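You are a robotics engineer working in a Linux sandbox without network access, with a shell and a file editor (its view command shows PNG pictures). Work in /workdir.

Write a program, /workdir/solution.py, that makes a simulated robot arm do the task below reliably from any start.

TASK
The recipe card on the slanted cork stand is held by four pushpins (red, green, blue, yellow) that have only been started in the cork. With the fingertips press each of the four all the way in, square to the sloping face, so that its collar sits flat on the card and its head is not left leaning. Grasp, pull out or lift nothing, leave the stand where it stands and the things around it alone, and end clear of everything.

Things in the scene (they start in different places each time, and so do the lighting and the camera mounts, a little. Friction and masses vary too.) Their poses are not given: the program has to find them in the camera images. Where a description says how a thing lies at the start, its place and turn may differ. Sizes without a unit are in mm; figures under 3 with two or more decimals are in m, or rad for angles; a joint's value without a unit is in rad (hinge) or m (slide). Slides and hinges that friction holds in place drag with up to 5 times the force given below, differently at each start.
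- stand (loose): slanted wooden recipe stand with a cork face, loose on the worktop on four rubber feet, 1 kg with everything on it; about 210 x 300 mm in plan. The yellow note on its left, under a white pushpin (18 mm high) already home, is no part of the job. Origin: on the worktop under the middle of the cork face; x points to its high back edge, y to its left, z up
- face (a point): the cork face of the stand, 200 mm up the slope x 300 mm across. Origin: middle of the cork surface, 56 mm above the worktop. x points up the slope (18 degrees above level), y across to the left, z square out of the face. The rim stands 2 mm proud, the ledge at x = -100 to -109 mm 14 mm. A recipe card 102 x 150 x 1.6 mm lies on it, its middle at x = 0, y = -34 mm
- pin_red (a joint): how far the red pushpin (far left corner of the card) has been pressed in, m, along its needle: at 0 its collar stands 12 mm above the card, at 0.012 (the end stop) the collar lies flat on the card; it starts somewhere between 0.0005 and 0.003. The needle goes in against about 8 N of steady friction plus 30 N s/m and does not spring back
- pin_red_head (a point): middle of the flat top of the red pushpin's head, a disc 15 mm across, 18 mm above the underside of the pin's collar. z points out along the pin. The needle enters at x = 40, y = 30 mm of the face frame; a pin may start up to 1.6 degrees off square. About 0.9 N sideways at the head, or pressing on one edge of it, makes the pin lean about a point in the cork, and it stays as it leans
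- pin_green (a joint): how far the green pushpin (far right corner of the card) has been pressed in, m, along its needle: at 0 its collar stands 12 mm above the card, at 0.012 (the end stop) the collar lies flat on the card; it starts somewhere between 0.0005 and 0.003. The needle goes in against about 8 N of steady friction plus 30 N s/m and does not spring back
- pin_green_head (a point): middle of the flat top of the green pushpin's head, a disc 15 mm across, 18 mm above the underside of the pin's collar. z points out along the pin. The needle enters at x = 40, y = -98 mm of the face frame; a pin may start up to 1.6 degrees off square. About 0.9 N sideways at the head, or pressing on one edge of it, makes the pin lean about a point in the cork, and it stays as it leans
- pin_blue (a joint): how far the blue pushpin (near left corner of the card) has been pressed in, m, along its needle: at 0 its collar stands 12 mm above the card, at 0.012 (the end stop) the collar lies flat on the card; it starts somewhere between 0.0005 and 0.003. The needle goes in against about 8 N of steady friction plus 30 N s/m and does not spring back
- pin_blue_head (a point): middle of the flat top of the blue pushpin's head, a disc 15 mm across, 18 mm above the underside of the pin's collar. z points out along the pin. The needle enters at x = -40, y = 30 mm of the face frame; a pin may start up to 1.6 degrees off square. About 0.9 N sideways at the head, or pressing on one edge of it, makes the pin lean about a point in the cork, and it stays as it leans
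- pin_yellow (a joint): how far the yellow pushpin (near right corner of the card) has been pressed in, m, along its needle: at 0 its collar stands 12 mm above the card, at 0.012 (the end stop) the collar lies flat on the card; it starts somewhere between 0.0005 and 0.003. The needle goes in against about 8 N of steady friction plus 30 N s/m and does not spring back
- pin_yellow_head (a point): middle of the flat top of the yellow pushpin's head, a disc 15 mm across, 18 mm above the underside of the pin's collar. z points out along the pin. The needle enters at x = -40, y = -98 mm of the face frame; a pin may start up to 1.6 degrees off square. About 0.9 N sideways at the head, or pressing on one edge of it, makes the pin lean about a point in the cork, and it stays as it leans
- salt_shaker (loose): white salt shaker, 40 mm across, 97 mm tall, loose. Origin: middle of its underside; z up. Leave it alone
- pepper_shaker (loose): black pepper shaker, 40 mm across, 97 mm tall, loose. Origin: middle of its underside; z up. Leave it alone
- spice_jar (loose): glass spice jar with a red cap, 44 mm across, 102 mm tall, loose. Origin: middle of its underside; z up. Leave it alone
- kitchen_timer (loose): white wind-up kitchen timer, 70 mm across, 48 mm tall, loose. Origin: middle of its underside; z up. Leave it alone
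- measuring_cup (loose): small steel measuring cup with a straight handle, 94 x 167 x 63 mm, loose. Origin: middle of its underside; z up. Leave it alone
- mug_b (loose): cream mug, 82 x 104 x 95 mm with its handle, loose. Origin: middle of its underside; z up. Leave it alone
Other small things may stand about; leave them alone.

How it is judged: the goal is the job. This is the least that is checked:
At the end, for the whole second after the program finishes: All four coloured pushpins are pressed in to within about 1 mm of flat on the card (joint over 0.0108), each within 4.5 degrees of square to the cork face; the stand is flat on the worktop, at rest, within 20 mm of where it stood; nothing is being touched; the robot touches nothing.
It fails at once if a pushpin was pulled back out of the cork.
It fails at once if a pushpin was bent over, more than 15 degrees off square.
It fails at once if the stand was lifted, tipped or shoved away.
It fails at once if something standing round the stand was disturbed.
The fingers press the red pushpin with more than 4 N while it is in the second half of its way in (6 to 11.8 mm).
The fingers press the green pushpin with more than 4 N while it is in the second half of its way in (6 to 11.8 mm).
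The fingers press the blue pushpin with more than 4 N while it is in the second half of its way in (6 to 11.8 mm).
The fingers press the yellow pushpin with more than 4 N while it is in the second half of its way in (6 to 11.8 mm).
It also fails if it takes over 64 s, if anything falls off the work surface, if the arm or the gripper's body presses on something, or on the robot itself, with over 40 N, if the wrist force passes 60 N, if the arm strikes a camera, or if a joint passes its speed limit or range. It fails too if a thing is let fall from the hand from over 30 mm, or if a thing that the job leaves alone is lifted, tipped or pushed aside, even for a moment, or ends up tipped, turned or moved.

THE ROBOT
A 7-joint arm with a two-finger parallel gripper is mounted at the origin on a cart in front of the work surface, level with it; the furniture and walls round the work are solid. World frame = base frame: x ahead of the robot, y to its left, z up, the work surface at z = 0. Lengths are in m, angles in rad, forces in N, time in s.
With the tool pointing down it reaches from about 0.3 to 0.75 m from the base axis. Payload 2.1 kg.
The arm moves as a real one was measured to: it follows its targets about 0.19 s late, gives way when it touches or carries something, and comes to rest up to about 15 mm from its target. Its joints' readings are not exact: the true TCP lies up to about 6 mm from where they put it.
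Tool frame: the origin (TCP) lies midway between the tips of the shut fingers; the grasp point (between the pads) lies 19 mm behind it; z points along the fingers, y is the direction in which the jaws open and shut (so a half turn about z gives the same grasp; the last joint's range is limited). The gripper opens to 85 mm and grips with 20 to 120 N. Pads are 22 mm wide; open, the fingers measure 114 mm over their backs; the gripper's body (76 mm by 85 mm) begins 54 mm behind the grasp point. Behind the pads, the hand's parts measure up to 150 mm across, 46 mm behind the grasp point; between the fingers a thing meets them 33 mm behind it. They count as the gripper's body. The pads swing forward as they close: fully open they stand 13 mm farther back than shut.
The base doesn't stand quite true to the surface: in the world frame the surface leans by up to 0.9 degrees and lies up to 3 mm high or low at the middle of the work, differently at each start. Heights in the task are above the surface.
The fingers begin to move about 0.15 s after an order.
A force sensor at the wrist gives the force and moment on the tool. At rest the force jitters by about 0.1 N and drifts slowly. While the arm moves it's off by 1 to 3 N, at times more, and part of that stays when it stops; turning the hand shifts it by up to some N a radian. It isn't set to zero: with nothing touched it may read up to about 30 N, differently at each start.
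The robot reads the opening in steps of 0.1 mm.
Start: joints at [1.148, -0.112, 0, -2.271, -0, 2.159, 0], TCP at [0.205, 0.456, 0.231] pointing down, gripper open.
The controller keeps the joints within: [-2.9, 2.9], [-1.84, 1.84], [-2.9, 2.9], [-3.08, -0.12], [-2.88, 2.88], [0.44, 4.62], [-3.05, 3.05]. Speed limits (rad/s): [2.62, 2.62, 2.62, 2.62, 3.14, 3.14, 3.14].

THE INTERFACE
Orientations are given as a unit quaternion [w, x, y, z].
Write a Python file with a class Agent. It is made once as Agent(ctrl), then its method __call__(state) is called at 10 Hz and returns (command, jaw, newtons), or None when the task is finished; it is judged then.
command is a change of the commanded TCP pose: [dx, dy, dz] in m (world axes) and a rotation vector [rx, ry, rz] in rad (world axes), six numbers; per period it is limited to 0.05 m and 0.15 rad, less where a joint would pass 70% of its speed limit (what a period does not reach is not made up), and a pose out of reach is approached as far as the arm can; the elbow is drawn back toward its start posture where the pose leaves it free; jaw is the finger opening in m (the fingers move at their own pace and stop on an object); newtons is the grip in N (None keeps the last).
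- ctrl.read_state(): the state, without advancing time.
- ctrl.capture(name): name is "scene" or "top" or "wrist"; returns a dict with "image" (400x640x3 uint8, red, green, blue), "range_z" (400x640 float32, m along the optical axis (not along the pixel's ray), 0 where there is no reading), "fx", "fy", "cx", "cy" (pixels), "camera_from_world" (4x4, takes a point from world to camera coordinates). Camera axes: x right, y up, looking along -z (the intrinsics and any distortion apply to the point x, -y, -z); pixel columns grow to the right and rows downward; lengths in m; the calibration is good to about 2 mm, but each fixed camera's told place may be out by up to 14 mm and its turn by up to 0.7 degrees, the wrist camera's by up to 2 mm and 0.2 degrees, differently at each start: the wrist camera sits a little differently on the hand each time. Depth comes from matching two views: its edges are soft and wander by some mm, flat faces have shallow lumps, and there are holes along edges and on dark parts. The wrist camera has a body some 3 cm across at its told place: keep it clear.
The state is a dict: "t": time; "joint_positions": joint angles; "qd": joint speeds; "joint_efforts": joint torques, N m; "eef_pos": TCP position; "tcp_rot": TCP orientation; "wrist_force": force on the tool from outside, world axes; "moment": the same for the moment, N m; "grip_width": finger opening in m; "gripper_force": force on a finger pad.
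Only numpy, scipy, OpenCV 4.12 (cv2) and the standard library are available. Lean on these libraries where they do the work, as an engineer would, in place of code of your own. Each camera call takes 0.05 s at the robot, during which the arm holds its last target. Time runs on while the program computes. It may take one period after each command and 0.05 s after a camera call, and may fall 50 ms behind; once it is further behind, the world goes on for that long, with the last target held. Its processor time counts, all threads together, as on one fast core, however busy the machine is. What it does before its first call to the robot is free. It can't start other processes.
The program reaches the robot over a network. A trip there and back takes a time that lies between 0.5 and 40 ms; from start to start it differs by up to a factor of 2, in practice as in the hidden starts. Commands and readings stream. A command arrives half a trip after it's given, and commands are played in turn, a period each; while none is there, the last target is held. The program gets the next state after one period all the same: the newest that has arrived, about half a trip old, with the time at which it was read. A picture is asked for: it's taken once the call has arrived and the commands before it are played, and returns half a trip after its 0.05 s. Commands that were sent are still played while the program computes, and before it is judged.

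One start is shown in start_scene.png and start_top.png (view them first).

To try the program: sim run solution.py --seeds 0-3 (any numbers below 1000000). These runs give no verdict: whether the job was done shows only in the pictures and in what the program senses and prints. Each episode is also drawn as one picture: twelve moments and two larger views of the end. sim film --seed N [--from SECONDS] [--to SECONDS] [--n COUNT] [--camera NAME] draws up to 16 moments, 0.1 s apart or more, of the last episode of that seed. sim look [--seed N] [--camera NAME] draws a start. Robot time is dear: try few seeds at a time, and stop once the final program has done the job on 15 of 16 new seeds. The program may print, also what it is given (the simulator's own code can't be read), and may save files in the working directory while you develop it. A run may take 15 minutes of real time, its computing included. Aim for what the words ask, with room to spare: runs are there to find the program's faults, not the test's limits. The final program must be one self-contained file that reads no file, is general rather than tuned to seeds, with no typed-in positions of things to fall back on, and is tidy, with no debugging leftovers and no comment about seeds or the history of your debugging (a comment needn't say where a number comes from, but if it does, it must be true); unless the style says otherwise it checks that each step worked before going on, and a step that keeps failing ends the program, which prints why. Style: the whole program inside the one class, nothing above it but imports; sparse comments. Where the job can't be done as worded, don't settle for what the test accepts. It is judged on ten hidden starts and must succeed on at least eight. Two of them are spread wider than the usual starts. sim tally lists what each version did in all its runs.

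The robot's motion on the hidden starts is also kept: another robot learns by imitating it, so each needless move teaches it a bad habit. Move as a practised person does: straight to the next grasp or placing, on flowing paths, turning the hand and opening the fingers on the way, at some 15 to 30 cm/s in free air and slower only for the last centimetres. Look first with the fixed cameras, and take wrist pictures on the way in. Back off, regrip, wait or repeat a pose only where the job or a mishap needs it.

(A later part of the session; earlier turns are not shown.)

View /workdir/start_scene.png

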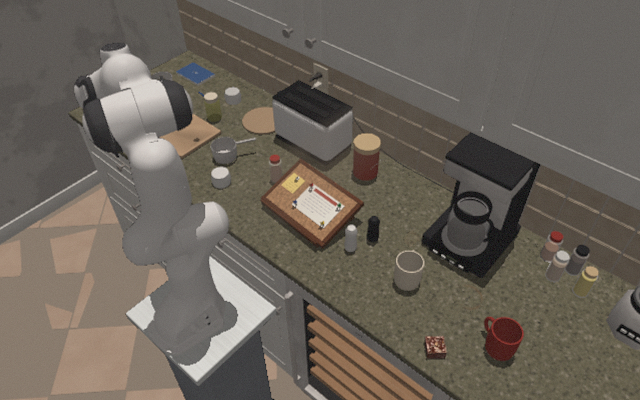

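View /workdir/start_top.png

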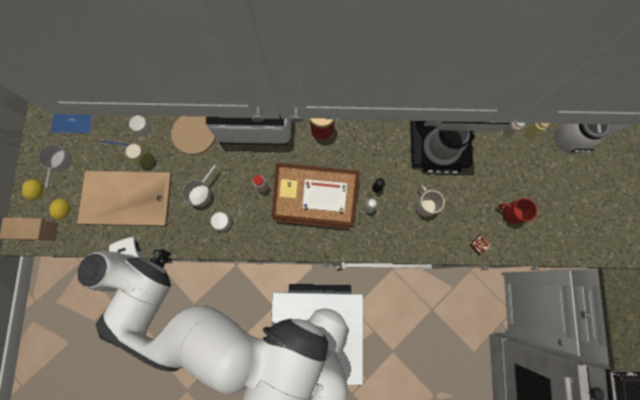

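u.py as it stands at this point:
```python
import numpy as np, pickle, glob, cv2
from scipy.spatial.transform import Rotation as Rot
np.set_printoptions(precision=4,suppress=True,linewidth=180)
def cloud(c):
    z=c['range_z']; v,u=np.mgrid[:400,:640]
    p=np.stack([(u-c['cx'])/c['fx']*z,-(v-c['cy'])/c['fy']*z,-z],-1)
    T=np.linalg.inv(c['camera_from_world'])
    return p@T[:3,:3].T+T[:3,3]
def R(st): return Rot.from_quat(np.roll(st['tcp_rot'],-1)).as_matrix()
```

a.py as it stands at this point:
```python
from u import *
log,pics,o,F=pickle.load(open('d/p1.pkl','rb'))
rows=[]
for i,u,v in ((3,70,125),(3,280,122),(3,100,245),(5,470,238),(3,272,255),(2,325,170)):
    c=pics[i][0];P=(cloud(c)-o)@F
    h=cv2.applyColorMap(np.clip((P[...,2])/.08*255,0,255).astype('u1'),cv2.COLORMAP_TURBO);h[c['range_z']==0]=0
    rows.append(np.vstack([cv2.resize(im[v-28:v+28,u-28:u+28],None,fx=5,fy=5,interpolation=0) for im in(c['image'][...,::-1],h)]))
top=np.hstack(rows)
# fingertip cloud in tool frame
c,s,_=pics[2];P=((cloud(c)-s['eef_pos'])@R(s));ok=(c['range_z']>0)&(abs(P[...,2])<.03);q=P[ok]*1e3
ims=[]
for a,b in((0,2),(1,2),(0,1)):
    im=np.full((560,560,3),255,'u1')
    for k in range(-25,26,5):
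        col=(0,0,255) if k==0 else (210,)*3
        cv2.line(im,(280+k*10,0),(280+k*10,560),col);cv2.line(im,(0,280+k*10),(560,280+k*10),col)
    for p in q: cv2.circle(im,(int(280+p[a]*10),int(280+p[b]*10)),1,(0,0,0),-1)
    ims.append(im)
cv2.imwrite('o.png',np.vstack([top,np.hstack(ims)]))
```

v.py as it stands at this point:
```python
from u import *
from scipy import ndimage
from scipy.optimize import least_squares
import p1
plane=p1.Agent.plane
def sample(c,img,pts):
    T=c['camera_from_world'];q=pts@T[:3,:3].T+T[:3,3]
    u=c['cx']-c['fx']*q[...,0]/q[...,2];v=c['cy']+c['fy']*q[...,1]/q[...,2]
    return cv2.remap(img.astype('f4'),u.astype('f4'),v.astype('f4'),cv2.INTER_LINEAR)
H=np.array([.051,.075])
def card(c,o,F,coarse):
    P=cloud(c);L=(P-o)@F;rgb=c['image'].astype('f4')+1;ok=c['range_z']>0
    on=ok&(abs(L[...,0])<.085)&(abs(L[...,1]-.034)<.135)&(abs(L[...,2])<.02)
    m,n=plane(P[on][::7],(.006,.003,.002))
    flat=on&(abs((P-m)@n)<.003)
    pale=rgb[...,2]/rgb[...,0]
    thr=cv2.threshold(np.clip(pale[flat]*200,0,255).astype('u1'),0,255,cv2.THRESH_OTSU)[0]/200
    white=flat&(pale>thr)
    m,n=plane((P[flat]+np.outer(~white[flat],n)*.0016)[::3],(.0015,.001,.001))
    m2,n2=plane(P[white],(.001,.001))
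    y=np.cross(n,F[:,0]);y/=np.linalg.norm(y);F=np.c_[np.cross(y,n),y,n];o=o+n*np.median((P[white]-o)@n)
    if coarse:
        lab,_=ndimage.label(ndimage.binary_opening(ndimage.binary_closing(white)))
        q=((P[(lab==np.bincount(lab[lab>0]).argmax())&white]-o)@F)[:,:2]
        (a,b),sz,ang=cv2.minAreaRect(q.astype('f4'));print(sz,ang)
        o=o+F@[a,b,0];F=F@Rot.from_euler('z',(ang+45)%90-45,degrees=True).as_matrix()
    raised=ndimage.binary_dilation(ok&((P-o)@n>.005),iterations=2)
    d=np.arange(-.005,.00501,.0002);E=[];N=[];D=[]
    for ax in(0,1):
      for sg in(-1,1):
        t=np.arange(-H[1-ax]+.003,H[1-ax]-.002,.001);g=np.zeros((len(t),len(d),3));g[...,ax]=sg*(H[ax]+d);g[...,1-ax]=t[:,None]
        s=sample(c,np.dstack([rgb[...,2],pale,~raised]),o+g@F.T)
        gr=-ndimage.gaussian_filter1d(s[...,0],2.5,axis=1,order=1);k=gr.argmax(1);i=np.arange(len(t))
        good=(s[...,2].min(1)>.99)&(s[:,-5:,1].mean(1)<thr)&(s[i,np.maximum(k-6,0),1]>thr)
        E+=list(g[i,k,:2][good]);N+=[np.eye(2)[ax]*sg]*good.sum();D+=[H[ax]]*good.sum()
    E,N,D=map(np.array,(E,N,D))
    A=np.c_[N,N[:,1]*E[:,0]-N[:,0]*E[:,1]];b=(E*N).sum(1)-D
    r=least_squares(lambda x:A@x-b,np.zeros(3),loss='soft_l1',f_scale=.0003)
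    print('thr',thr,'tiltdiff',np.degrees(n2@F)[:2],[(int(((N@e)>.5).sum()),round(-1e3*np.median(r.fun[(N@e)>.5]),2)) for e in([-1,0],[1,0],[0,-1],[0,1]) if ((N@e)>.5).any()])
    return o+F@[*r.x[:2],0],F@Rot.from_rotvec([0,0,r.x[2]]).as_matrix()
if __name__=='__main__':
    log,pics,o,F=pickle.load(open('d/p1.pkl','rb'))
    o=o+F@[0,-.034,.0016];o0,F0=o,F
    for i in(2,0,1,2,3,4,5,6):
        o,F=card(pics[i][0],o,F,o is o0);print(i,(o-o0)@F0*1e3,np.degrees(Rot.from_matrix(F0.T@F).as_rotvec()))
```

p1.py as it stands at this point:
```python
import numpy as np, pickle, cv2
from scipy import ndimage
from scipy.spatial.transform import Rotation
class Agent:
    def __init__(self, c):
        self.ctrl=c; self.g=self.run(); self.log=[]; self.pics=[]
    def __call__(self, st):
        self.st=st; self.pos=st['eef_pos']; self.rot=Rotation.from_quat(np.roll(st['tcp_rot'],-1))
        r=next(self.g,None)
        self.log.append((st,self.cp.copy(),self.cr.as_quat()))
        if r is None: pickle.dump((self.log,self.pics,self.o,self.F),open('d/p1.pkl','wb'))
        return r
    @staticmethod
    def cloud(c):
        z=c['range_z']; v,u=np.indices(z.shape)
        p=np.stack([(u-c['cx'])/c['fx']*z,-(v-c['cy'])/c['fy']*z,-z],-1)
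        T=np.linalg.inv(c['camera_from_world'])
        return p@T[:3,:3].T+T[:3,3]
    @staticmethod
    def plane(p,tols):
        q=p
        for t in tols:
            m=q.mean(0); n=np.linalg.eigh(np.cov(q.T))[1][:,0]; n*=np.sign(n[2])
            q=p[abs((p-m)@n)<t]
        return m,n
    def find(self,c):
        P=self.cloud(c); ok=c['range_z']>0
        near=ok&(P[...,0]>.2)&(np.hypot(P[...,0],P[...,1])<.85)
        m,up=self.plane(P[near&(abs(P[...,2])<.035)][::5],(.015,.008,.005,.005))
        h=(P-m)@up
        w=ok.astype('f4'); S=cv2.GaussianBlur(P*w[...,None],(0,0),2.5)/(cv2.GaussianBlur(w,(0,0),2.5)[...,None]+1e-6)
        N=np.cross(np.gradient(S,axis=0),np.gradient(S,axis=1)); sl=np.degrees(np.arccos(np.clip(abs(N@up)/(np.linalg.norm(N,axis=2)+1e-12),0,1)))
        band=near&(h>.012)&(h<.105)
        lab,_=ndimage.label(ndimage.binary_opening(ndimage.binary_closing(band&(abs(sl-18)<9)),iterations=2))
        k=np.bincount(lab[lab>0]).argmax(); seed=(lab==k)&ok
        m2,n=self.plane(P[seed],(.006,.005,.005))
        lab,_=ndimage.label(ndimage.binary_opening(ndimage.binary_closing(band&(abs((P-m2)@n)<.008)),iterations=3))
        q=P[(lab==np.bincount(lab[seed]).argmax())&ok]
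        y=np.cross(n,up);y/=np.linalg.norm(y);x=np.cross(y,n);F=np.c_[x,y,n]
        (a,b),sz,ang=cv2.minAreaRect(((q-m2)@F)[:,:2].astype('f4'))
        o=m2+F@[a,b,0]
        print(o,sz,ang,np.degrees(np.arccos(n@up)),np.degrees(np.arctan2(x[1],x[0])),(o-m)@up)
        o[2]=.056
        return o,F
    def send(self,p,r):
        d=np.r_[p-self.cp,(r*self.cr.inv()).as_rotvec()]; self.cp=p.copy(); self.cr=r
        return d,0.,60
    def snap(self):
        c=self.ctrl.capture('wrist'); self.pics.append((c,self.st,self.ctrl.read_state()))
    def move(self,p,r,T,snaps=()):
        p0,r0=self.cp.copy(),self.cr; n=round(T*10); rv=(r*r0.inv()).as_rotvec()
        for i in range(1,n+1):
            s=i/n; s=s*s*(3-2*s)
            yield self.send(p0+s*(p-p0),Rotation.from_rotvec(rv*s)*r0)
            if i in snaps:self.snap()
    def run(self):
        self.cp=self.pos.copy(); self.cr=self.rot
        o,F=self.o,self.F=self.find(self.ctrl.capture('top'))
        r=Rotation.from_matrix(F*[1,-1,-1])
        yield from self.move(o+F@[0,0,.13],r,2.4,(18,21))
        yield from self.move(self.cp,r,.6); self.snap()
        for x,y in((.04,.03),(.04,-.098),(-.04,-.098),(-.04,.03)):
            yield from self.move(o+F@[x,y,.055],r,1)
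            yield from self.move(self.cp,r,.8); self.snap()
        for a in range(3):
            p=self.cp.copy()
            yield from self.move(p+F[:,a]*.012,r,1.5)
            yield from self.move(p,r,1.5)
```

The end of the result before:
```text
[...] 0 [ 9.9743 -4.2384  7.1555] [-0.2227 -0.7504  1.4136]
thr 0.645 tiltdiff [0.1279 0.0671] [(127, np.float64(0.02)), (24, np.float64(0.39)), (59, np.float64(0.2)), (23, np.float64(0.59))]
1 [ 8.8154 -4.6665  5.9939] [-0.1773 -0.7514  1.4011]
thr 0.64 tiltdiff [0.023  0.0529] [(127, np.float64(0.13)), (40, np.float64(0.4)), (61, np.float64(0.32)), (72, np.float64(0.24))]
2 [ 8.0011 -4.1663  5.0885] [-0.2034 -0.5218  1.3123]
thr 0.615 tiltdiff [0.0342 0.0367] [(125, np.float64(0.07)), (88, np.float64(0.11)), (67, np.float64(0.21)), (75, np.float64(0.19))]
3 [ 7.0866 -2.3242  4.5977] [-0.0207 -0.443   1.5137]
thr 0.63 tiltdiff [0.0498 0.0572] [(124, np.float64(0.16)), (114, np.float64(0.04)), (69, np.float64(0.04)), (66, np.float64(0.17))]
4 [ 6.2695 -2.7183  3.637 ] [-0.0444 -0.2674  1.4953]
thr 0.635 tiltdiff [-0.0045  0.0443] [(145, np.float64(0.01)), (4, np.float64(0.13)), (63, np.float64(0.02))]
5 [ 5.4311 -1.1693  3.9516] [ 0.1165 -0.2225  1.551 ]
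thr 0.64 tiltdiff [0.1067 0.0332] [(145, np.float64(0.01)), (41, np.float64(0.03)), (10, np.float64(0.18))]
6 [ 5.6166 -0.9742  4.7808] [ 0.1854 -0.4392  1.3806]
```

```bash
cd /workdir; python3 - <<'E'
src=open('p1.py').read(); v=open('v.py').read()
v=v[v.index('def sample'):v.index("if __name__")].replace("    print('thr'","    0 and print('thr'")
src=src[:src.index('    def run')].replace("d/p1.pkl","d/p2.pkl")+'''    def run(self):
        self.cp=self.pos.copy(); self.cr=self.rot
        o,F=self.find(self.ctrl.capture('top')); o=o+F@[0,-.034,0]
        r=Rotation.from_matrix(F*[1,-1,-1])
        yield from self.move(o+F@[0,.064,.11],r,2.4); self.snap()
        o,F=card(self.pics[-1][0],o,F,True)
        for x,y in((.04,.064),(-.04,.064),(-.04,-.064),(.04,-.064)):
            r=Rotation.from_matrix(F*[1,-1,-1])
            yield from self.move(o+F@[x,y,.055],r,1)
            yield from self.move(self.cp,r,.3); self.snap()
            o,F=self.o,self.F=card(self.pics[-1][0],o,F,False)
            p=o+F@[x,y,0]; f0=self.st['wrist_force']; print('pin',x,y)
            def step(dz):
                e=(self.pos-p)@F; er=(r*self.rot.inv()).as_rotvec()
                print('%.1f'%self.st['t'],(e*1e3).round(2),((self.cp-p)@F*1e3).round(1),np.degrees(-er@F).round(2),((self.st['wrist_force']-f0)@F).round(1),self.st['grip_width'])
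                return self.send(self.cp+F@[-.3*e[0],-.3*e[1],dz],Rotation.from_rotvec(er*.2)*self.cr)
            for i in range(70):
                yield step(-.0015)
                if (self.st['wrist_force']-f0)@F[:,2]>(30 if (self.pos-p)@F[:,2]<.02 else 45):break
            for i in range(50):
                yield step(.003)
                if (self.pos-p)@F[:,2]>.04:break
        yield from self.move(o+F@[.07,0,.06],r,1)
        yield from self.move(self.cp,r,.5); self.snap()
from scipy.optimize import least_squares
np.set_printoptions(suppress=True)
Rot=Rotation;cloud=Agent.cloud;plane=Agent.plane
'''+v
open('p2.py','w').write(src)
E
sim run p2.py --seeds 0 > o.txt; head -150 o.txt; tail -3 o.txt
```

```text
seed 0: ran (42.33 s)
  peaks (forces smoothed over 0.04 s; joint_speed as a share of its limit): {'wrist_N': 33.47, 'joint_speed': 0.25}
  printed:
    [ 0.49068719 -0.01715954  0.06521257] (0.29599159955978394, 0.2111816555261612) 89.72571563720703 18.229506783065396 -20.2219505140007 0.05446590721680042
    (0.10442867130041122, 0.15254993736743927) 1.5336227416992188
    pin 0.04 0.064
    3.8 [-6.97 -3.74 55.59] [ 0.7 -0.9 55.7] [-0.81  0.75 -0.62] [0. 0. 0.] 0.0
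    4.0 [-6.58 -3.12 55.68] [ 2.8  0.2 54.2] [-0.79  0.71 -0.57] [-0.5  0.1  0.3] 0.0
    4.1 [-6.19 -2.87 55.82] [ 4.8  1.2 52.7] [-0.75  0.65 -0.52] [-0.2 -0.3  0.2] 0.0
    4.2 [-4.9  -2.32 55.8 ] [ 6.6  2.  51.2] [-0.63  0.48 -0.41] [-0.  -0.3  0.5] 0.0
    4.3 [-3.15 -1.72 55.14] [ 8.1  2.7 49.7] [-0.51  0.3  -0.27] [-0.2 -0.   0.2] 0.0
    4.4 [-1.37 -1.16 53.83] [ 9.   3.2 48.2] [-0.4   0.15 -0.14] [-0.9 -0.1  0.4] 0.0
    4.5 [ 0.13 -0.65 52.14] [ 9.5  3.6 46.7] [-0.31  0.04 -0.02] [-0.2 -0.  -0.1] 0.0
    4.6 [ 1.19 -0.19 50.33] [ 9.4  3.8 45.2] [-0.24 -0.02  0.06] [-0.2 -0.3  0.1] 0.0
    4.7 [ 1.76  0.2  48.56] [ 9.1  3.8 43.7] [-0.18 -0.04  0.12] [-0.3 -0.3  0.3] 0.0
    4.8 [ 1.86  0.48 46.89] [ 8.5  3.8 42.2] [-0.12 -0.05  0.13] [-0.3 -0.1 -0. ] 0.0
    4.9 [ 1.6   0.64 45.3 ] [ 8.   3.6 40.7] [-0.07 -0.03  0.13] [-0.1  0.   0.2] 0.0
    5.0 [ 1.19  0.68 43.79] [ 7.5  3.4 39.2] [-0.02 -0.    0.12] [-0.1 -0.3 -0.1] 0.0
    5.1 [ 0.81  0.63 42.33] [ 7.1  3.2 37.7] [0.03 0.02 0.1 ] [-0.7 -0.2  0.2] 0.0
    5.2 [ 0.43  0.52 40.88] [ 6.9  3.1 36.2] [0.07 0.05 0.08] [ 0.2 -0.4  0.2] 0.0
    5.3 [ 0.04  0.38 39.42] [ 6.8  2.9 34.7] [0.11 0.08 0.06] [-0.2 -0.1 -0.3] 0.0
    5.4 [-0.35  0.23 37.96] [ 6.7  2.8 33.2] [0.15 0.11 0.03] [-0.6  0.2 -0.1] 0.0
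    5.5 [-0.73  0.1  36.51] [ 6.9  2.7 31.7] [0.18 0.14 0.01] [-0.3 -0.5  0.7] 0.0
    5.6 [-0.96  0.02 35.08] [ 7.1  2.7 30.2] [ 0.21  0.17 -0.01] [-0.5  0.1  0.5] 0.0
    5.7 [-0.99  0.05 33.68] [ 7.4  2.7 28.7] [ 0.24  0.19 -0.02] [ 0.1 -0.5  0.4] 0.0
    5.8 [-0.87  0.19 32.27] [ 7.7  2.7 27.2] [ 0.26  0.21 -0.02] [-0.1 -0.2  0.3] 0.0
    5.9 [-0.68  0.41 30.85] [ 7.9  2.6 25.7] [0.28 0.23 0.01] [ 0.2 -0.1  0.4] 0.0
    6.0 [-0.41  0.58 29.41] [ 8.1  2.5 24.2] [0.27 0.21 0.17] [-0.2  0.1  0.4] 0.0
    6.1 [-0.14  0.63 27.94] [ 8.2  2.3 22.7] [0.23 0.19 0.38] [-0.4  0.1  0.2] 0.0
    6.2 [ 0.05  0.68 26.47] [ 8.3  2.1 21.2] [0.19 0.16 0.49] [-0.  -0.7  0.3] 0.0
    6.3 [ 0.46  0.83 25.69] [ 8.3  1.9 19.7] [0.15 0.07 0.51] [-1.7 -1.6  5.9] 0.0
    6.4 [ 0.65  0.82 25.75] [ 8.1  1.7 18.2] [0.09 0.   0.46] [-1.5 -0.9  4.5] 0.0
    6.5 [ 0.65  0.8  25.73] [ 7.9  1.4 16.7] [ 0.03 -0.05  0.39] [-1.6 -1.1  5.1] 0.0
    6.6 [ 0.66  0.81 25.69] [ 7.7  1.2 15.2] [-0.01 -0.1   0.3 ] [-1.8 -1.1  6.4] 0.0
    6.7 [ 0.74  0.83 25.66] [ 7.5  0.9 13.7] [-0.02 -0.16  0.22] [-1.8 -1.2  7.6] 0.0
    6.8 [ 1.08  0.83 25.64] [ 7.3  0.7 12.2] [-0.   -0.24  0.14] [-2.1 -1.2  8.6] 0.0
    6.9 [ 1.59  0.82 25.65] [ 7.   0.4 10.7] [ 0.05 -0.35  0.07] [-2.4 -1.1 10.1] 0.0
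    7.0 [ 2.16  0.8  25.65] [6.5 0.2 9.2] [ 0.11 -0.45  0.01] [-2.2 -1.1 10.9] 0.0
    7.1 [ 2.73  0.79 25.64] [ 5.9 -0.   7.7] [ 0.18 -0.55 -0.03] [-2.2 -0.9 11.9] 0.0
    7.2 [ 3.23  0.77 25.62] [ 5.1 -0.3  6.2] [ 0.25 -0.64 -0.06] [-2.1 -0.8 12.5] -0.0
    7.3 [ 3.46  0.75 25.36] [ 4.1 -0.5  4.7] [ 0.29 -0.69 -0.09] [-1.7 -0.6 12.6] -0.0
    7.4 [ 3.3   0.73 24.65] [ 3.  -0.7  3.2] [ 0.33 -0.69 -0.1 ] [-1.5 -0.7 12.8] -0.0
    7.5 [ 3.11  0.7  23.65] [ 2.1 -1.   1.7] [ 0.37 -0.68 -0.12] [-0.9 -0.4 12.6] -0.0
    7.6 [ 2.92  0.67 22.45] [ 1.1 -1.2  0.2] [ 0.38 -0.65 -0.12] [-0.8 -0.2 12.5] -0.0
    7.7 [ 2.71  0.64 21.15] [ 0.3 -1.4 -1.3] [ 0.38 -0.6  -0.12] [-0.6  0.2 12.6] -0.0
    7.8 [ 2.51  0.61 19.78] [-0.6 -1.6 -2.8] [ 0.37 -0.54 -0.1 ] [-0.3  0.6 12.5] -0.0
    7.9 [ 2.3  0.6 18.4] [-1.3 -1.7 -4.3] [ 0.35 -0.47 -0.07] [-0.3  0.9 13.1] -0.0
    8.0 [ 1.93  0.59 16.98] [-2.  -1.9 -5.8] [ 0.31 -0.39 -0.04] [-0.3 -0.1 12.6] -0.0
    8.1 [ 1.08  0.61 15.48] [-2.6 -2.1 -7.3] [ 0.25 -0.27 -0.02] [-1.6 -0.3 18.9] -0.0
    8.2 [ 1.1   0.66 15.46] [-2.9 -2.3 -8.8] [ 0.23 -0.29  0.01] [-2.3 -0.8 18.9] -0.0
    8.3 [ 1.1   0.66 15.47] [ -3.2  -2.5 -10.3] [ 0.2  -0.3   0.01] [-2.2 -0.8 18.6] -0.0
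    8.4 [ 1.09  0.64 15.45] [ -3.6  -2.7 -11.8] [ 0.18 -0.31  0.01] [-2.1 -0.7 19.1] -0.0
    8.5 [ 1.05  0.62 15.41] [ -3.9  -2.9 -13.3] [ 0.16 -0.32  0.01] [-2.2 -0.6 19.8] -0.0
    8.6 [ 1.03  0.6  15.37] [ -4.2  -3.1 -14.8] [ 0.14 -0.32  0.01] [-2.  -0.8 20.7] -0.0
    8.7 [ 1.    0.59 15.33] [ -4.5  -3.2 -16.3] [ 0.12 -0.32  0.02] [-1.9 -0.6 21.6] -0.0
    8.8 [ 1.    0.58 15.28] [ -4.8  -3.4 -17.8] [ 0.11 -0.33  0.03] [-2.4 -0.6 22.7] -0.0
    8.9 [ 1.    0.58 15.23] [ -5.1  -3.6 -19.3] [ 0.1  -0.34  0.05] [-2.6 -0.8 24. ] -0.0
    9.0 [ 1.01  0.58 15.18] [ -5.4  -3.8 -20.8] [ 0.09 -0.35  0.06] [-2.8 -0.9 25.3] -0.0
    9.1 [ 1.02  0.58 15.14] [ -5.7  -3.9 -22.3] [ 0.09 -0.35  0.07] [-3.1 -1.1 26.4] -0.0
    9.2 [ 1.02  0.58 15.09] [ -6.   -4.1 -23.8] [ 0.08 -0.36  0.08] [-3.4 -1.3 27.7] 0.0
    9.3 [ 1.02  0.58 15.04] [ -6.3  -4.3 -25.3] [ 0.07 -0.37  0.09] [-3.7 -1.3 28.8] 0.0
    9.4 [ 1.03  0.58 15.  ] [ -6.6  -4.5 -26.8] [ 0.06 -0.38  0.1 ] [-3.9 -1.3 30.1] 0.0
    9.5 [ 1.04  0.58 14.95] [ -7.   -4.6 -23.8] [ 0.06 -0.39  0.11] [-4.3 -1.5 31.2] 0.0
    9.6 [ 1.04  0.6  14.96] [ -7.3  -4.8 -20.8] [ 0.05 -0.39  0.12] [-4.2 -1.6 31.1] 0.0
    9.7 [ 1.04  0.61 14.96] [ -7.6  -5.  -17.8] [ 0.05 -0.39  0.12] [-4.2 -1.7 31. ] 0.0
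    9.8 [ 1.07  0.62 15.  ] [ -7.9  -5.2 -14.8] [ 0.05 -0.4   0.12] [-4.3 -1.6 30. ] 0.0
    9.9 [ 1.13  0.64 15.07] [ -8.2  -5.4 -11.8] [ 0.06 -0.4   0.11] [-4.5 -1.6 28.6] 0.0
    10.0 [ 1.19  0.66 15.13] [-8.5 -5.6 -8.8] [ 0.08 -0.4   0.01] [-4.7 -1.6 26.9] 0.0
    10.1 [ 1.17  0.64 15.21] [-8.9 -5.8 -5.8] [ 0.11 -0.37 -0.17] [-3.6 -1.2 24.3] 0.0
    10.2 [ 1.15  0.62 15.29] [-9.3 -5.9 -2.8] [ 0.15 -0.35 -0.37] [-3.4 -1.  22.3] -0.0
    10.3 [ 1.13  0.59 15.37] [-9.6 -6.1  0.2] [ 0.18 -0.32 -0.49] [-2.5 -0.7 19.9] -0.0
    10.4 [ 1.07  0.54 15.46] [-9.9 -6.3  3.2] [ 0.19 -0.27 -0.5 ] [-1.4  0.1 17.1] -0.0
    10.5 [ 0.97  0.48 15.54] [-10.3  -6.5   6.2] [ 0.19 -0.21 -0.46] [-0.6  0.8 14.3] -0.0
    10.6 [ 0.4   0.31 15.55] [-10.5  -6.6   9.2] [ 0.11 -0.08 -0.37] [-0.3  0.9 12.1] -0.0
    10.7 [-0.35  0.06 15.55] [-10.7  -6.7  12.2] [ 0.01  0.08 -0.26] [0.4 1.6 9.8] 0.0
    10.8 [-0.69  0.06 15.61] [-10.6  -6.7  15.2] [-0.03  0.16 -0.16] [1.2 1.7 6.6] 0.0
    10.9 [-0.89 -0.11 15.72] [-10.4  -6.7  18.2] [-0.06  0.22 -0.09] [2.  1.9 4.5] 0.0
    11.0 [-1.33 -0.58 15.95] [-10.1  -6.7  21.2] [-0.16  0.35 -0.05] [1.9 1.6 2.8] 0.0
    11.1 [-2.36 -1.64 16.14] [-9.7 -6.5 24.2] [-0.38  0.62 -0.02] [0.6 0.3 1.4] 0.0
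    11.2 [-3.77 -3.09 16.32] [-9.  -6.  27.2] [-0.67  0.96 -0.  ] [-0.9  0.3 -0.1] 0.0
    11.3 [-5.15 -4.18 16.81] [-7.9 -5.1 30.2] [-0.88  1.24  0.  ] [-0.6 -0.6  0.1] 0.0
    11.4 [-5.41 -3.92 18.41] [-6.3 -3.9 33.2] [-0.89  1.27  0.01] [-0.4 -0.8 -0.7] 0.0
    11.5 [-4.63 -2.67 21.08] [-4.7 -2.7 36.2] [-0.77  1.13  0.03] [-0.6 -0.4 -0.5] 0.0
    11.6 [-3.24 -1.04 24.34] [-3.3 -1.9 39.2] [-0.59  0.91  0.04] [-0.4 -0.6  0.4] 0.0
    11.7 [-1.65  0.37 27.69] [-2.3 -1.6 42.2] [-0.42  0.67  0.04] [ 0.  -0.6  0.4] 0.0
    11.8 [-0.19  1.25 30.88] [-1.8 -1.7 45.2] [-0.26  0.45  0.04] [-0.4 -0.6  0.4] 0.0
    11.9 [ 0.91  1.56 33.88] [-1.8 -2.1 48.2] [-0.15  0.28  0.02] [0.7 0.  0.3] 0.0
    12.0 [ 1.55  1.45 36.76] [-2.  -2.5 51.2] [-0.06  0.16  0.01] [-0.2 -0.4 -0.4] 0.0
    12.1 [ 1.75  1.07 39.62] [-2.5 -3.  54.2] [-0.01  0.08  0.  ] [ 0.1 -0.2  0.3] 0.0
    pin -0.04 0.064
    13.5 [-1.41 -0.71 48.82] [ 1.  -0.9 54.6] [-0.69  1.31  0.28] [0. 0. 0.] 0.0
    13.7 [-0.82 -1.12 49.23] [ 1.4 -0.7 53.1] [-0.71  1.23  0.23] [ 0.5 -0.2 -0.1] 0.0
    13.8 [-0.39 -1.02 49.33] [ 1.7 -0.3 51.6] [-0.66  1.11  0.23] [ 0.6 -0.8  0. ] 0.0
    13.9 [ 0.32 -0.94 49.46] [ 1.8 -0.  50.1] [-0.58  0.79  0.22] [ 0.5 -0.3 -0.2] 0.0
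    14.0 [ 0.71 -1.2  49.42] [ 1.7  0.3 48.6] [-0.5   0.43  0.18] [ 0.3 -0.3  0.4] 0.0
    14.1 [ 0.79 -1.61 49.28] [ 1.5  0.6 47.1] [-0.43  0.09  0.13] [ 0.2 -0.2  0.2] 0.0
    14.2 [ 0.67 -1.96 49.01] [ 1.3  1.1 45.6] [-0.36 -0.18  0.08] [ 0.4 -0.3 -0.1] 0.0
    14.3 [ 0.41 -2.   48.32] [ 1.1  1.7 44.1] [-0.3  -0.35  0.04] [ 0.5 -0.1  0.1] 0.0
    14.4 [-0.13 -1.77 47.16] [ 0.9  2.3 42.6] [-0.23 -0.4  -0.01] [ 0.7 -0.5 -0.1] 0.0
    14.5 [-1.1  -1.42 45.7 ] [ 1.   2.8 41.1] [-0.14 -0.36 -0.04] [ 0.6 -0.2  0. ] 0.0
    14.6 [-2.24 -1.08 44.18] [ 1.3  3.3 39.6] [-0.07 -0.26 -0.06] [ 0.6 -0.2 -0.3] 0.0
    14.7 [-3.34 -0.84 42.73] [ 2.   3.6 38.1] [ 0.   -0.15 -0.07] [ 0.6 -0.3 -0.3] 0.0
    14.8 [-4.22 -0.75 41.39] [ 3.   3.8 36.6] [ 0.05 -0.05 -0.07] [ 0.5 -0.3 -0. ] 0.0
    14.9 [-4.28 -0.71 40.15] [ 4.2  4.1 35.1] [ 0.07  0.   -0.07] [ 0.4 -0.7 -0.4] 0.0
    15.0 [-3.47 -0.62 38.93] [ 5.5  4.3 33.6] [ 0.06  0.01 -0.06] [ 0.3 -0.4 -0.1] 0.0
    15.1 [-2.18 -0.46 37.64] [ 6.6  4.5 32.1] [ 0.04  0.   -0.04] [ 0.1 -0.1  0.1] 0.0
    15.2 [-0.83 -0.21 36.23] [ 7.2  4.6 30.6] [ 0.01 -0.01 -0.03] [ 0.8 -0.1  0. ] 0.0
    15.3 [ 0.27  0.13 34.72] [ 7.5  4.7 29.1] [-0.01 -0.02 -0.  ] [ 0.3 -0.1 -0.2] 0.0
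    15.4 [ 0.97  0.53 33.17] [ 7.4  4.6 27.6] [-0.03 -0.03  0.02] [ 0.9 -0.8 -0.1] 0.0
    15.5 [ 1.23  0.95 31.61] [ 7.1  4.5 26.1] [-0.05 -0.02  0.05] [ 0.4 -0.5  0.2] 0.0
    15.6 [ 1.09  1.36 30.07] [ 6.7  4.2 24.6] [-0.06 -0.01  0.07] [ 0.9 -0.7 -0.2] 0.0
    15.7 [ 0.69  1.72 28.57] [ 6.4  3.8 23.1] [-0.06 -0.    0.09] [ 0.8 -0.4 -0.6] 0.0
    15.8 [ 0.15  2.03 27.12] [ 6.2  3.2 21.6] [-0.06  0.    0.11] [ 0.9  0.  -0.4] 0.0
    15.9 [-0.33  2.24 25.73] [ 6.1  2.6 20.1] [-0.06  0.    0.12] [ 0.3 -0.7  4. ] 0.0
    16.0 [ 0.06  2.44 25.75] [ 6.2  2.  18.6] [ 0.01 -0.18  0.13] [-1.  -0.3  5. ] 0.0
    16.1 [ 0.12  2.38 25.74] [ 6.2  1.2 17.1] [ 0.05 -0.33  0.13] [-1.   0.2  5.5] -0.0
    16.2 [ 0.45  2.31 25.74] [ 6.2  0.5 15.6] [ 0.16 -0.49  0.11] [-1.1  0.4  6.4] -0.0
    16.3 [ 0.95  2.24 25.74] [ 6.1 -0.2 14.1] [ 0.3  -0.65  0.08] [-1.1  0.3  7.9] -0.0
    16.4 [ 1.64  2.15 25.74] [ 5.8 -0.8 12.6] [ 0.44 -0.78  0.05] [-1.5  0.2  9.4] -0.0
    16.5 [ 2.67  1.84 25.76] [ 5.3 -1.5 11.1] [ 0.53 -0.9   0.  ] [-1.1  0.8 10.2] -0.0
    16.6 [ 4.01  1.24 25.75] [ 4.5 -2.   9.6] [ 0.56 -1.   -0.04] [-0.9  0.5 10.8] -0.0
    16.7 [ 5.51  0.54 25.68] [ 3.3 -2.4  8.1] [ 0.55 -1.09 -0.12] [-0.7  0.7 12. ] -0.0
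    16.8 [ 6.93  0.05 25.52] [ 1.6 -2.6  6.6] [ 0.53 -1.16 -0.17] [ 0.4  0.4 12.1] -0.0
    16.9 [ 7.85 -0.2  25.12] [-0.5 -2.6  5.1] [ 0.51 -1.19 -0.18] [ 1.4  0.3 12.3] -0.0
    17.0 [ 7.78 -0.29 24.29] [-2.8 -2.5  3.6] [ 0.47 -1.12 -0.15] [ 1.5  0.1 12.3] -0.0
    17.1 [ 7.35 -0.2  23.23] [-5.1 -2.4  2.1] [ 0.43 -1.03 -0.13] [ 2.5  0.1 12.6] -0.0
    17.2 [ 6.87 -0.12 22.03] [-7.4 -2.4  0.6] [ 0.38 -0.93 -0.12] [ 2.9 -0.  12.1] -0.0
    17.3 [ 5.83 -0.02 20.65] [-9.4 -2.3 -0.9] [ 0.31 -0.79 -0.1 ] [ 2.4  0.  12.4] -0.0
    17.4 [ 3.64  0.16 18.98] [-11.2  -2.3  -2.4] [ 0.23 -0.57 -0.06] [ 1.7 -0.2 12.2] -0.0
    17.5 [ 0.86  0.34 16.92] [-12.3  -2.4  -3.9] [ 0.13 -0.29 -0.01] [ 0.9  0.1 11.8] -0.0
    17.6 [-1.32  1.32 15.45] [-12.5  -2.5  -5.4] [ 0.17 -0.12  0.04] [ 1.   0.7 15.7] 0.0
    17.7 [-1.62  1.68 15.46] [-12.1  -2.9  -6.9] [ 0.16 -0.16  0.05] [ 1.4  0.5 14.7] 0.0
    17.8 [-1.61  1.68 15.41] [-11.6  -3.4  -8.4] [ 0.15 -0.22  0.05] [ 1.1  0.2 16.4] 0.0
    17.9 [-1.59  1.67 15.37] [-11.1  -3.9  -9.9] [ 0.15 -0.27  0.05] [ 0.5  0.4 18. ] 0.0
    18.0 [-1.56  1.65 15.33] [-10.7  -4.4 -11.4] [ 0.18 -0.31  0.05] [-0.3  0.2 19.7] 0.0
    18.1 [-1.52  1.64 15.29] [-10.2  -4.9 -12.9] [ 0.2  -0.33  0.05] [-1.  -0.1 21.7] 0.0
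    18.2 [-1.48  1.63 15.25] [ -9.7  -5.4 -14.4] [ 0.22 -0.35  0.06] [-1.6 -0.3 23.1] 0.0
    18.3 [-1.39  1.62 15.2 ] [ -9.3  -5.9 -15.9] [ 0.24 -0.36  0.04] [-1.8 -0.2 24.5] 0.0
    18.4 [-1.27  1.61 15.16] [ -8.9  -6.4 -17.4] [ 0.27 -0.38  0.02] [-2.3 -0.3 26.1] 0.0
    18.5 [-1.15  1.59 15.11] [ -8.5  -6.8 -18.9] [ 0.3 -0.4  0. ] [-2.8 -0.4 27.4] 0.0
    18.6 [-1.05  1.6  15.07] [ -8.2  -7.3 -20.4] [ 0.33 -0.41 -0.01] [-3.2 -0.4 29. ] 0.0
    18.7 [-0.96  1.6  15.03] [ -7.8  -7.8 -21.9] [ 0.36 -0.43 -0.02] [-3.5 -0.4 30. ] 0.0
    18.8 [-0.86  1.6  14.99] [ -7.6  -8.3 -18.9] [ 0.39 -0.44 -0.04] [-3.7 -0.4 31.4] 0.0
    18.9 [-0.83  1.64 14.99] [ -7.3  -8.8 -15.9] [ 0.39 -0.45 -0.03] [-3.5 -0.5 30.9] 0.0
    19.0 [-0.65  1.62 15.01] [ -7.   -9.2 -12.9] [ 0.4  -0.43 -0.16] [-4.1 -0.5 30.7] 0.0
    19.1 [ 0.13  1.63 15.06] [-6.9 -9.7 -9.9] [ 0.46 -0.34 -0.3 ] [-4.4 -0.4 29.9] 0.0
    19.2 [ 1.27  1.6  15.17] [ -6.9 -10.2  -6.9] [ 0.55 -0.21 -0.37] [-3.8  0.6 28.3] -0.0
    19.3 [ 2.38  1.62 15.32] [ -7.3 -10.7  -3.9] [ 0.65 -0.09 -0.39] [-2.6  0.7 24.8] -0.0
    19.4 [ 3.3   1.66 15.43] [ -8.  -11.2  -0.9] [ 0.74  0.01 -0.37] [-1.8  0.9 21.9] -0.0
    19.5 [ 3.77  1.48 15.52] [ -9.  -11.7   2.1] [ 0.73  0.12 -0.32] [-0.9  1.2 20. ] -0.0
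    39.3 [ 1.62  0.5  37.84] [-2.3 -1.9 52.2] [0.02 0.12 0.  ] [-0.3  0.2  0.8] 0.0
seed 0 drawn, picture: /workdir/pics/film_8_0.png
1 run
```

```bash
cd /workdir; cat >> u.py <<'E'
DH=[(0,.333,0),(0,0,-1),(0,.316,1),(.0825,0,1),(-.0825,.384,-1),(0,0,1),(.088,0,1)]
def fk(q,L=.107,yaw=0):
    T=np.eye(4);Z=[];O=[]
    for (a,d,s),t in zip(DH,q):
        ca,sa=(1,0) if s==0 else (0,s);c,n=np.cos(t),np.sin(t)
        T=T@np.array([[c,-n,0,a],[n*ca,c*ca,-sa,-sa*d],[n*sa,c*sa,ca,ca*d],[0,0,0,1]]);Z.append(T[:3,2]);O.append(T[:3,3])
    p=T[:3,3]+T[:3,2]*L;Z=np.array(Z)
    return p,T[:3,:3]@Rot.from_rotvec([0,0,yaw]).as_matrix(),np.vstack([np.cross(Z,p-np.array(O)).T,Z.T])
def plot(rows,t,fn='o.png',W=1700,Hh=200):
    ims=[];cols=[(0,0,220),(0,150,0),(220,0,0),(0,0,0),(200,0,200)]
    for name,ys in rows:
        im=np.full((Hh,W,3),255,'u1');lo=min(y.min() for y in ys);hi=max(y.max() for y in ys)+1e-9
        X=lambda t:(t-T0)/(T1-T0)*(W-1);T0,T1=t[0],t[-1];Y=lambda y:Hh-5-(y-lo)/(hi-lo)*(Hh-10)
        for k in range(int(T0)+1,int(T1)+1):cv2.line(im,(int(X(k)),0),(int(X(k)),Hh),(225 if k%5 else 170,)*3)
        cv2.line(im,(0,int(Y(0))),(W,int(Y(0))),(150,)*3);cv2.line(im,(0,0),(W,0),(0,0,0))
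        for y,c in zip(ys,cols):cv2.polylines(im,[np.c_[X(t),Y(y)].astype('i4')],False,c,1,cv2.LINE_AA)
        cv2.putText(im,'%s %.3g..%.3g'%(name,lo,hi),(3,15),0,.5,(0,0,0));ims.append(im)
    cv2.imwrite(fn,np.vstack(ims))
E
cat > a.py <<'E'
from u import *
log,pics,o,F=pickle.load(open('d/p2.pkl','rb'))
for k in(0,100,200):
    s=log[k][0];p,Rm,J=fk(s['joint_positions']);d=Rm.T@(s['eef_pos']-p);rv=Rot.from_matrix(Rm.T@R(s)).as_rotvec();print(d,rv)
L=.107+d[2];yaw=rv[2]
q0=np.array([1.148,-.112,0,-2.271,0,2.159,0]);print(fk(q0,L)[0])
qd=log[0][0]['joint_positions'].copy();QD=[]
for s,cp,cq in log:
    for i in range(5):
        p,Rm,J=fk(qd,L,yaw);e=np.r_[cp-p,(Rot.from_quat(cq)*Rot.from_matrix(Rm).inv()).as_rotvec()];Ji=np.linalg.pinv(J)
        qd=qd+Ji@e+(np.eye(7)-Ji@J)@(q0-qd)*(.1 if i<3 else 0)
    QD.append(qd)
QD=np.array(QD);g=lambda k:np.array([l[0][k] for l in log]);Q=g('joint_positions');t=g('t');V=g('qd');f=g('wrist_force');f-=f[38]
te=np.array([fk(q,L)[2][:3].T@x for q,x in zip(Q,f)])
E=np.roll(QD,2,0)-Q;sl=slice(36,300)
plot([('j%d err mrad,vel,tau'%(j+1),[np.clip(E[sl,j]*1e3,-60,60),np.clip(V[sl,j]*300,-20,20),-te[sl,j]*4]) for j in range(7)],t[sl])
cv2.imwrite('w.png',cv2.resize(pics[-1][0]['image'][:300,100:500,::-1],None,fx=3,fy=3))
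E
python3 a.py
```

View /workdir/o.png

View /workdir/w.png

```text
[-0.     -0.      0.1734] [ 0. -0. -0.]
[-0.     -0.      0.1734] [ 0. -0.  0.]
[-0.     -0.      0.1734] [ 0. -0.  0.]
[0.2051 0.4559 0.2314]
```

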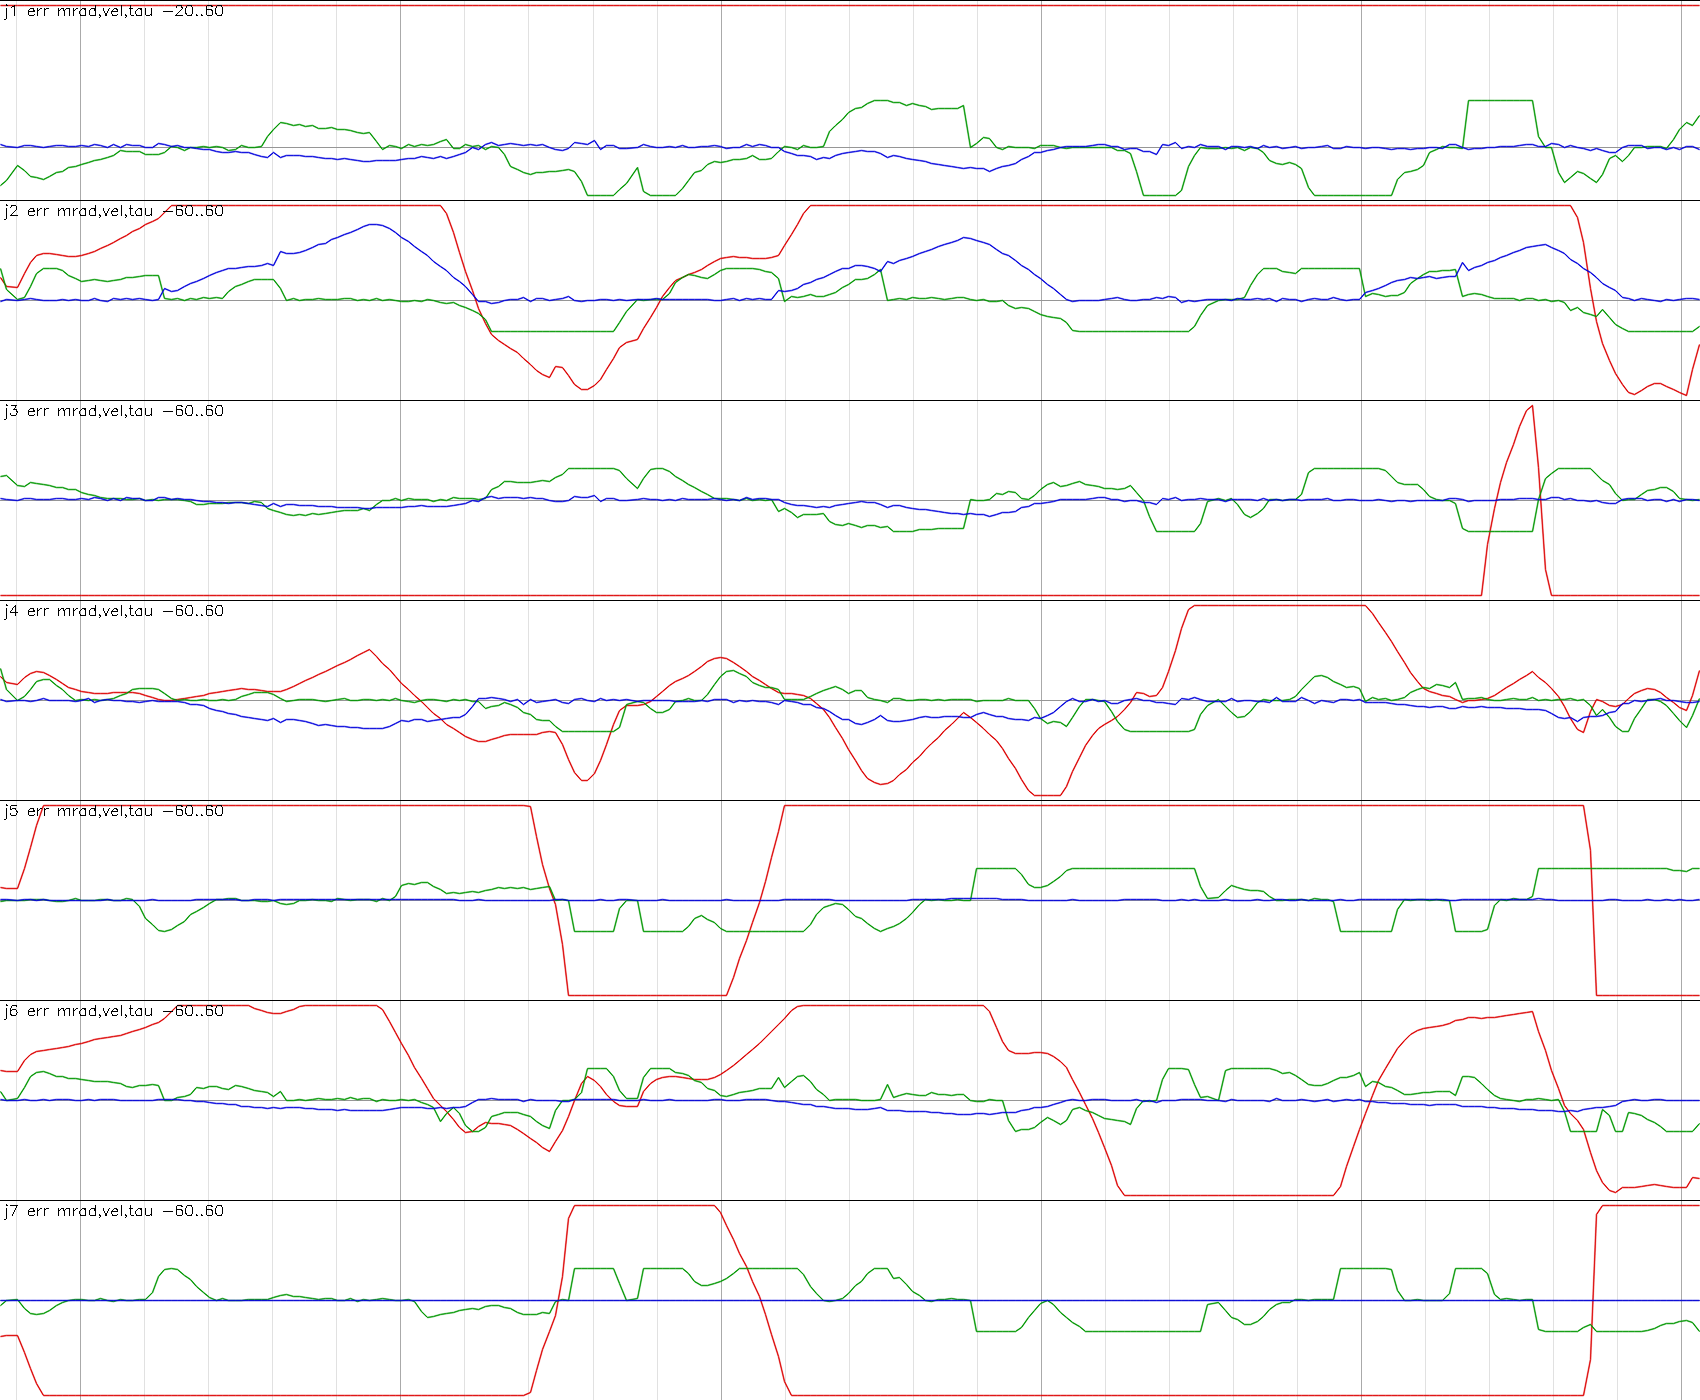

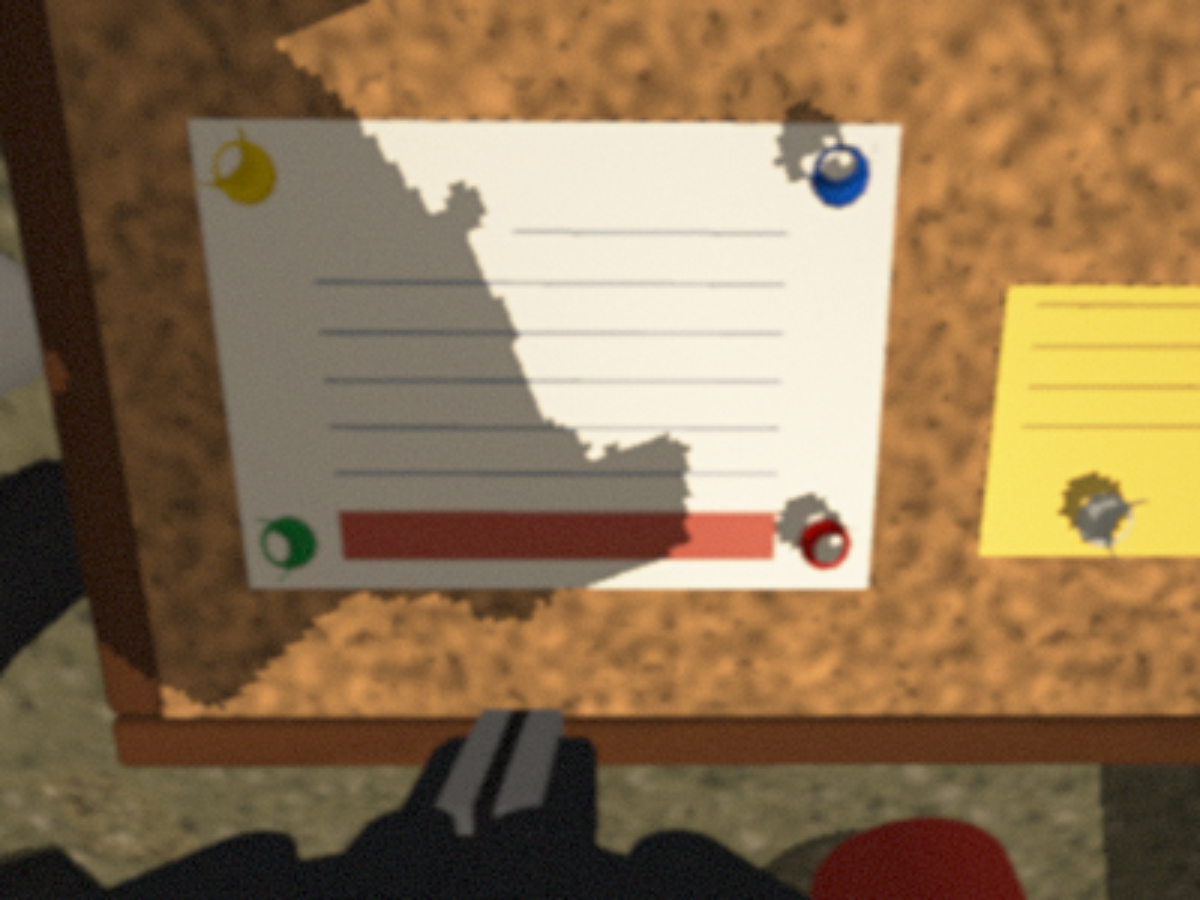

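```bash
cd /workdir; cat > idn.py <<'E'
from u import *
from scipy.optimize import least_squares
L=.2804;q0=np.array([1.148,-.112,0,-2.271,0,2.159,0])
def target(log,gain):
    qd=log[0][0]['joint_positions'].copy();QD=[]
    for s,cp,cq in log:
        for i in range(3):
            p,Rm,J=fk(qd,L);e=np.r_[cp-p,(Rot.from_quat(cq)*Rot.from_matrix(Rm).inv()).as_rotvec()];Ji=np.linalg.pinv(J)
            qd=qd+Ji@e+(np.eye(7)-Ji@J)@(q0-qd)*(gain if i<1 else 0)
        QD.append(qd)
    return np.array(QD)
if __name__=='__main__':
  for fn in('p1','p2'):
    log=pickle.load(open('d/%s.pkl'%fn,'rb'))[0]
    g=lambda k:np.array([l[0][k] for l in log]);Q=g('joint_positions')
    for gain in(0,.005,.01,.02,.03,.05,.07,.1,.2):
        E=target(log,gain)[:-3]-Q[3:];print(fn,gain,np.sqrt((E**2).mean(0)))
  print(Q[::12].round(2))
E
python3 idn.py
```

```text
p1 0 [0.2844 0.0233 0.3077 0.0227 0.1363 0.0259 0.0997]
p1 0.005 [0.3256 0.0235 0.3507 0.0233 0.1469 0.0284 0.1069]
p1 0.01 [0.3558 0.0238 0.3821 0.0238 0.1548 0.0301 0.1123]
p1 0.02 [0.3928 0.0242 0.4207 0.0244 0.1646 0.0323 0.119 ]
p1 0.03 [0.4127 0.0245 0.4413 0.0247 0.1695 0.0333 0.1224]
p1 0.05 [0.432  0.0248 0.461  0.0249 0.1728 0.0342 0.1247]
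p1 0.07 [0.4411 0.0249 0.47   0.025  0.1728 0.0345 0.1246]
p1 0.1 [0.4484 0.0248 0.477  0.025  0.1713 0.0347 0.1235]
p1 0.2 [0.458  0.0245 0.4857 0.0252 0.1675 0.035  0.1206]
p2 0 [0.3201 0.0583 0.3142 0.0219 0.1754 0.0317 0.1339]
p2 0.005 [0.4692 0.0642 0.4629 0.0247 0.2619 0.0367 0.1982]
p2 0.01 [0.5083 0.0659 0.5029 0.0254 0.2845 0.0396 0.2148]
p2 0.02 [0.5247 0.0668 0.5189 0.0249 0.2947 0.0419 0.2223]
p2 0.03 [0.53   0.0676 0.5222 0.0244 0.3009 0.0425 0.2271]
p2 0.05 [0.5422 0.0693 0.5293 0.0239 0.3174 0.0431 0.2401]
p2 0.07 [0.563  0.0715 0.5456 0.0239 0.3366 0.0441 0.2549]
p2 0.1 [1.0444 0.2089 0.908  0.0413 0.7852 0.0713 0.5851]
p2 0.2 [0.8661 0.1783 0.748  0.0351 0.7014 0.0634 0.5232]
[[ 1.15 -0.11  0.   -2.27 -0.    2.16  0.  ]
 [ 0.9  -0.33 -0.1  -2.6  -0.14  2.33  0.3 ]
 [ 0.26 -0.28 -0.18 -2.74 -0.38  2.71  0.71]
 [ 0.15 -0.02 -0.15 -2.58 -0.38  2.83  0.69]
 [ 0.1   0.03 -0.11 -2.56 -0.38  2.88  0.67]
 [ 0.09  0.09 -0.1  -2.54 -0.39  2.92  0.68]
 [ 0.09  0.09 -0.11 -2.54 -0.43  2.94  0.71]
 [ 0.11  0.12 -0.13 -2.53 -0.43  2.95  0.72]
 [ 0.13  0.12 -0.16 -2.53 -0.43  2.95  0.72]
 [ 0.14  0.12 -0.16 -2.53 -0.4   2.94  0.7 ]
 [ 0.12  0.04 -0.12 -2.56 -0.38  2.88  0.67]
 [ 0.05 -0.09 -0.02 -2.76 -0.54  2.92  0.87]
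 [-0.04 -0.07  0.04 -2.77 -0.66  2.98  0.96]
 [-0.06  0.01  0.04 -2.73 -0.77  3.    1.06]
 [-0.04  0.02 -0.   -2.71 -0.84  3.03  1.1 ]
 [ 0.03  0.05 -0.07 -2.71 -0.88  3.03  1.15]
 [ 0.07  0.05 -0.1  -2.71 -0.78  3.04  1.06]
 [ 0.07  0.   -0.08 -2.74 -0.71  2.98  1.01]
 [ 0.01 -0.12 -0.09 -2.81 -0.58  2.95  0.8 ]
 [-0.04 -0.18 -0.28 -2.9  -0.5   3.03  0.49]
 [-0.07 -0.11 -0.27 -2.89 -0.49  3.1   0.47]
 [-0.21 -0.06 -0.15 -2.87 -0.63  3.15  0.6 ]
 [-0.21 -0.   -0.17 -2.84 -0.68  3.17  0.64]
 [-0.08 -0.   -0.29 -2.84 -0.67  3.18  0.63]
 [-0.12 -0.04 -0.22 -2.87 -0.52  3.12  0.5 ]
 [-0.1  -0.16 -0.21 -2.89 -0.41  3.05  0.43]
 [-0.04 -0.08 -0.22 -2.7  -0.18  2.94  0.24]
 [-0.1  -0.02 -0.15 -2.66 -0.13  2.94  0.19]
 [-0.15  0.03 -0.11 -2.65 -0.12  3.    0.18]
 [-0.16  0.05 -0.1  -2.65 -0.12  3.03  0.18]
 [-0.16  0.07 -0.1  -2.65 -0.12  3.04  0.18]
 [-0.16  0.06 -0.1  -2.65 -0.12  3.03  0.18]
 [-0.17  0.04 -0.09 -2.65 -0.12  2.98  0.18]
 [-0.19 -0.05 -0.02 -2.66 -0.13  2.92  0.23]]
```

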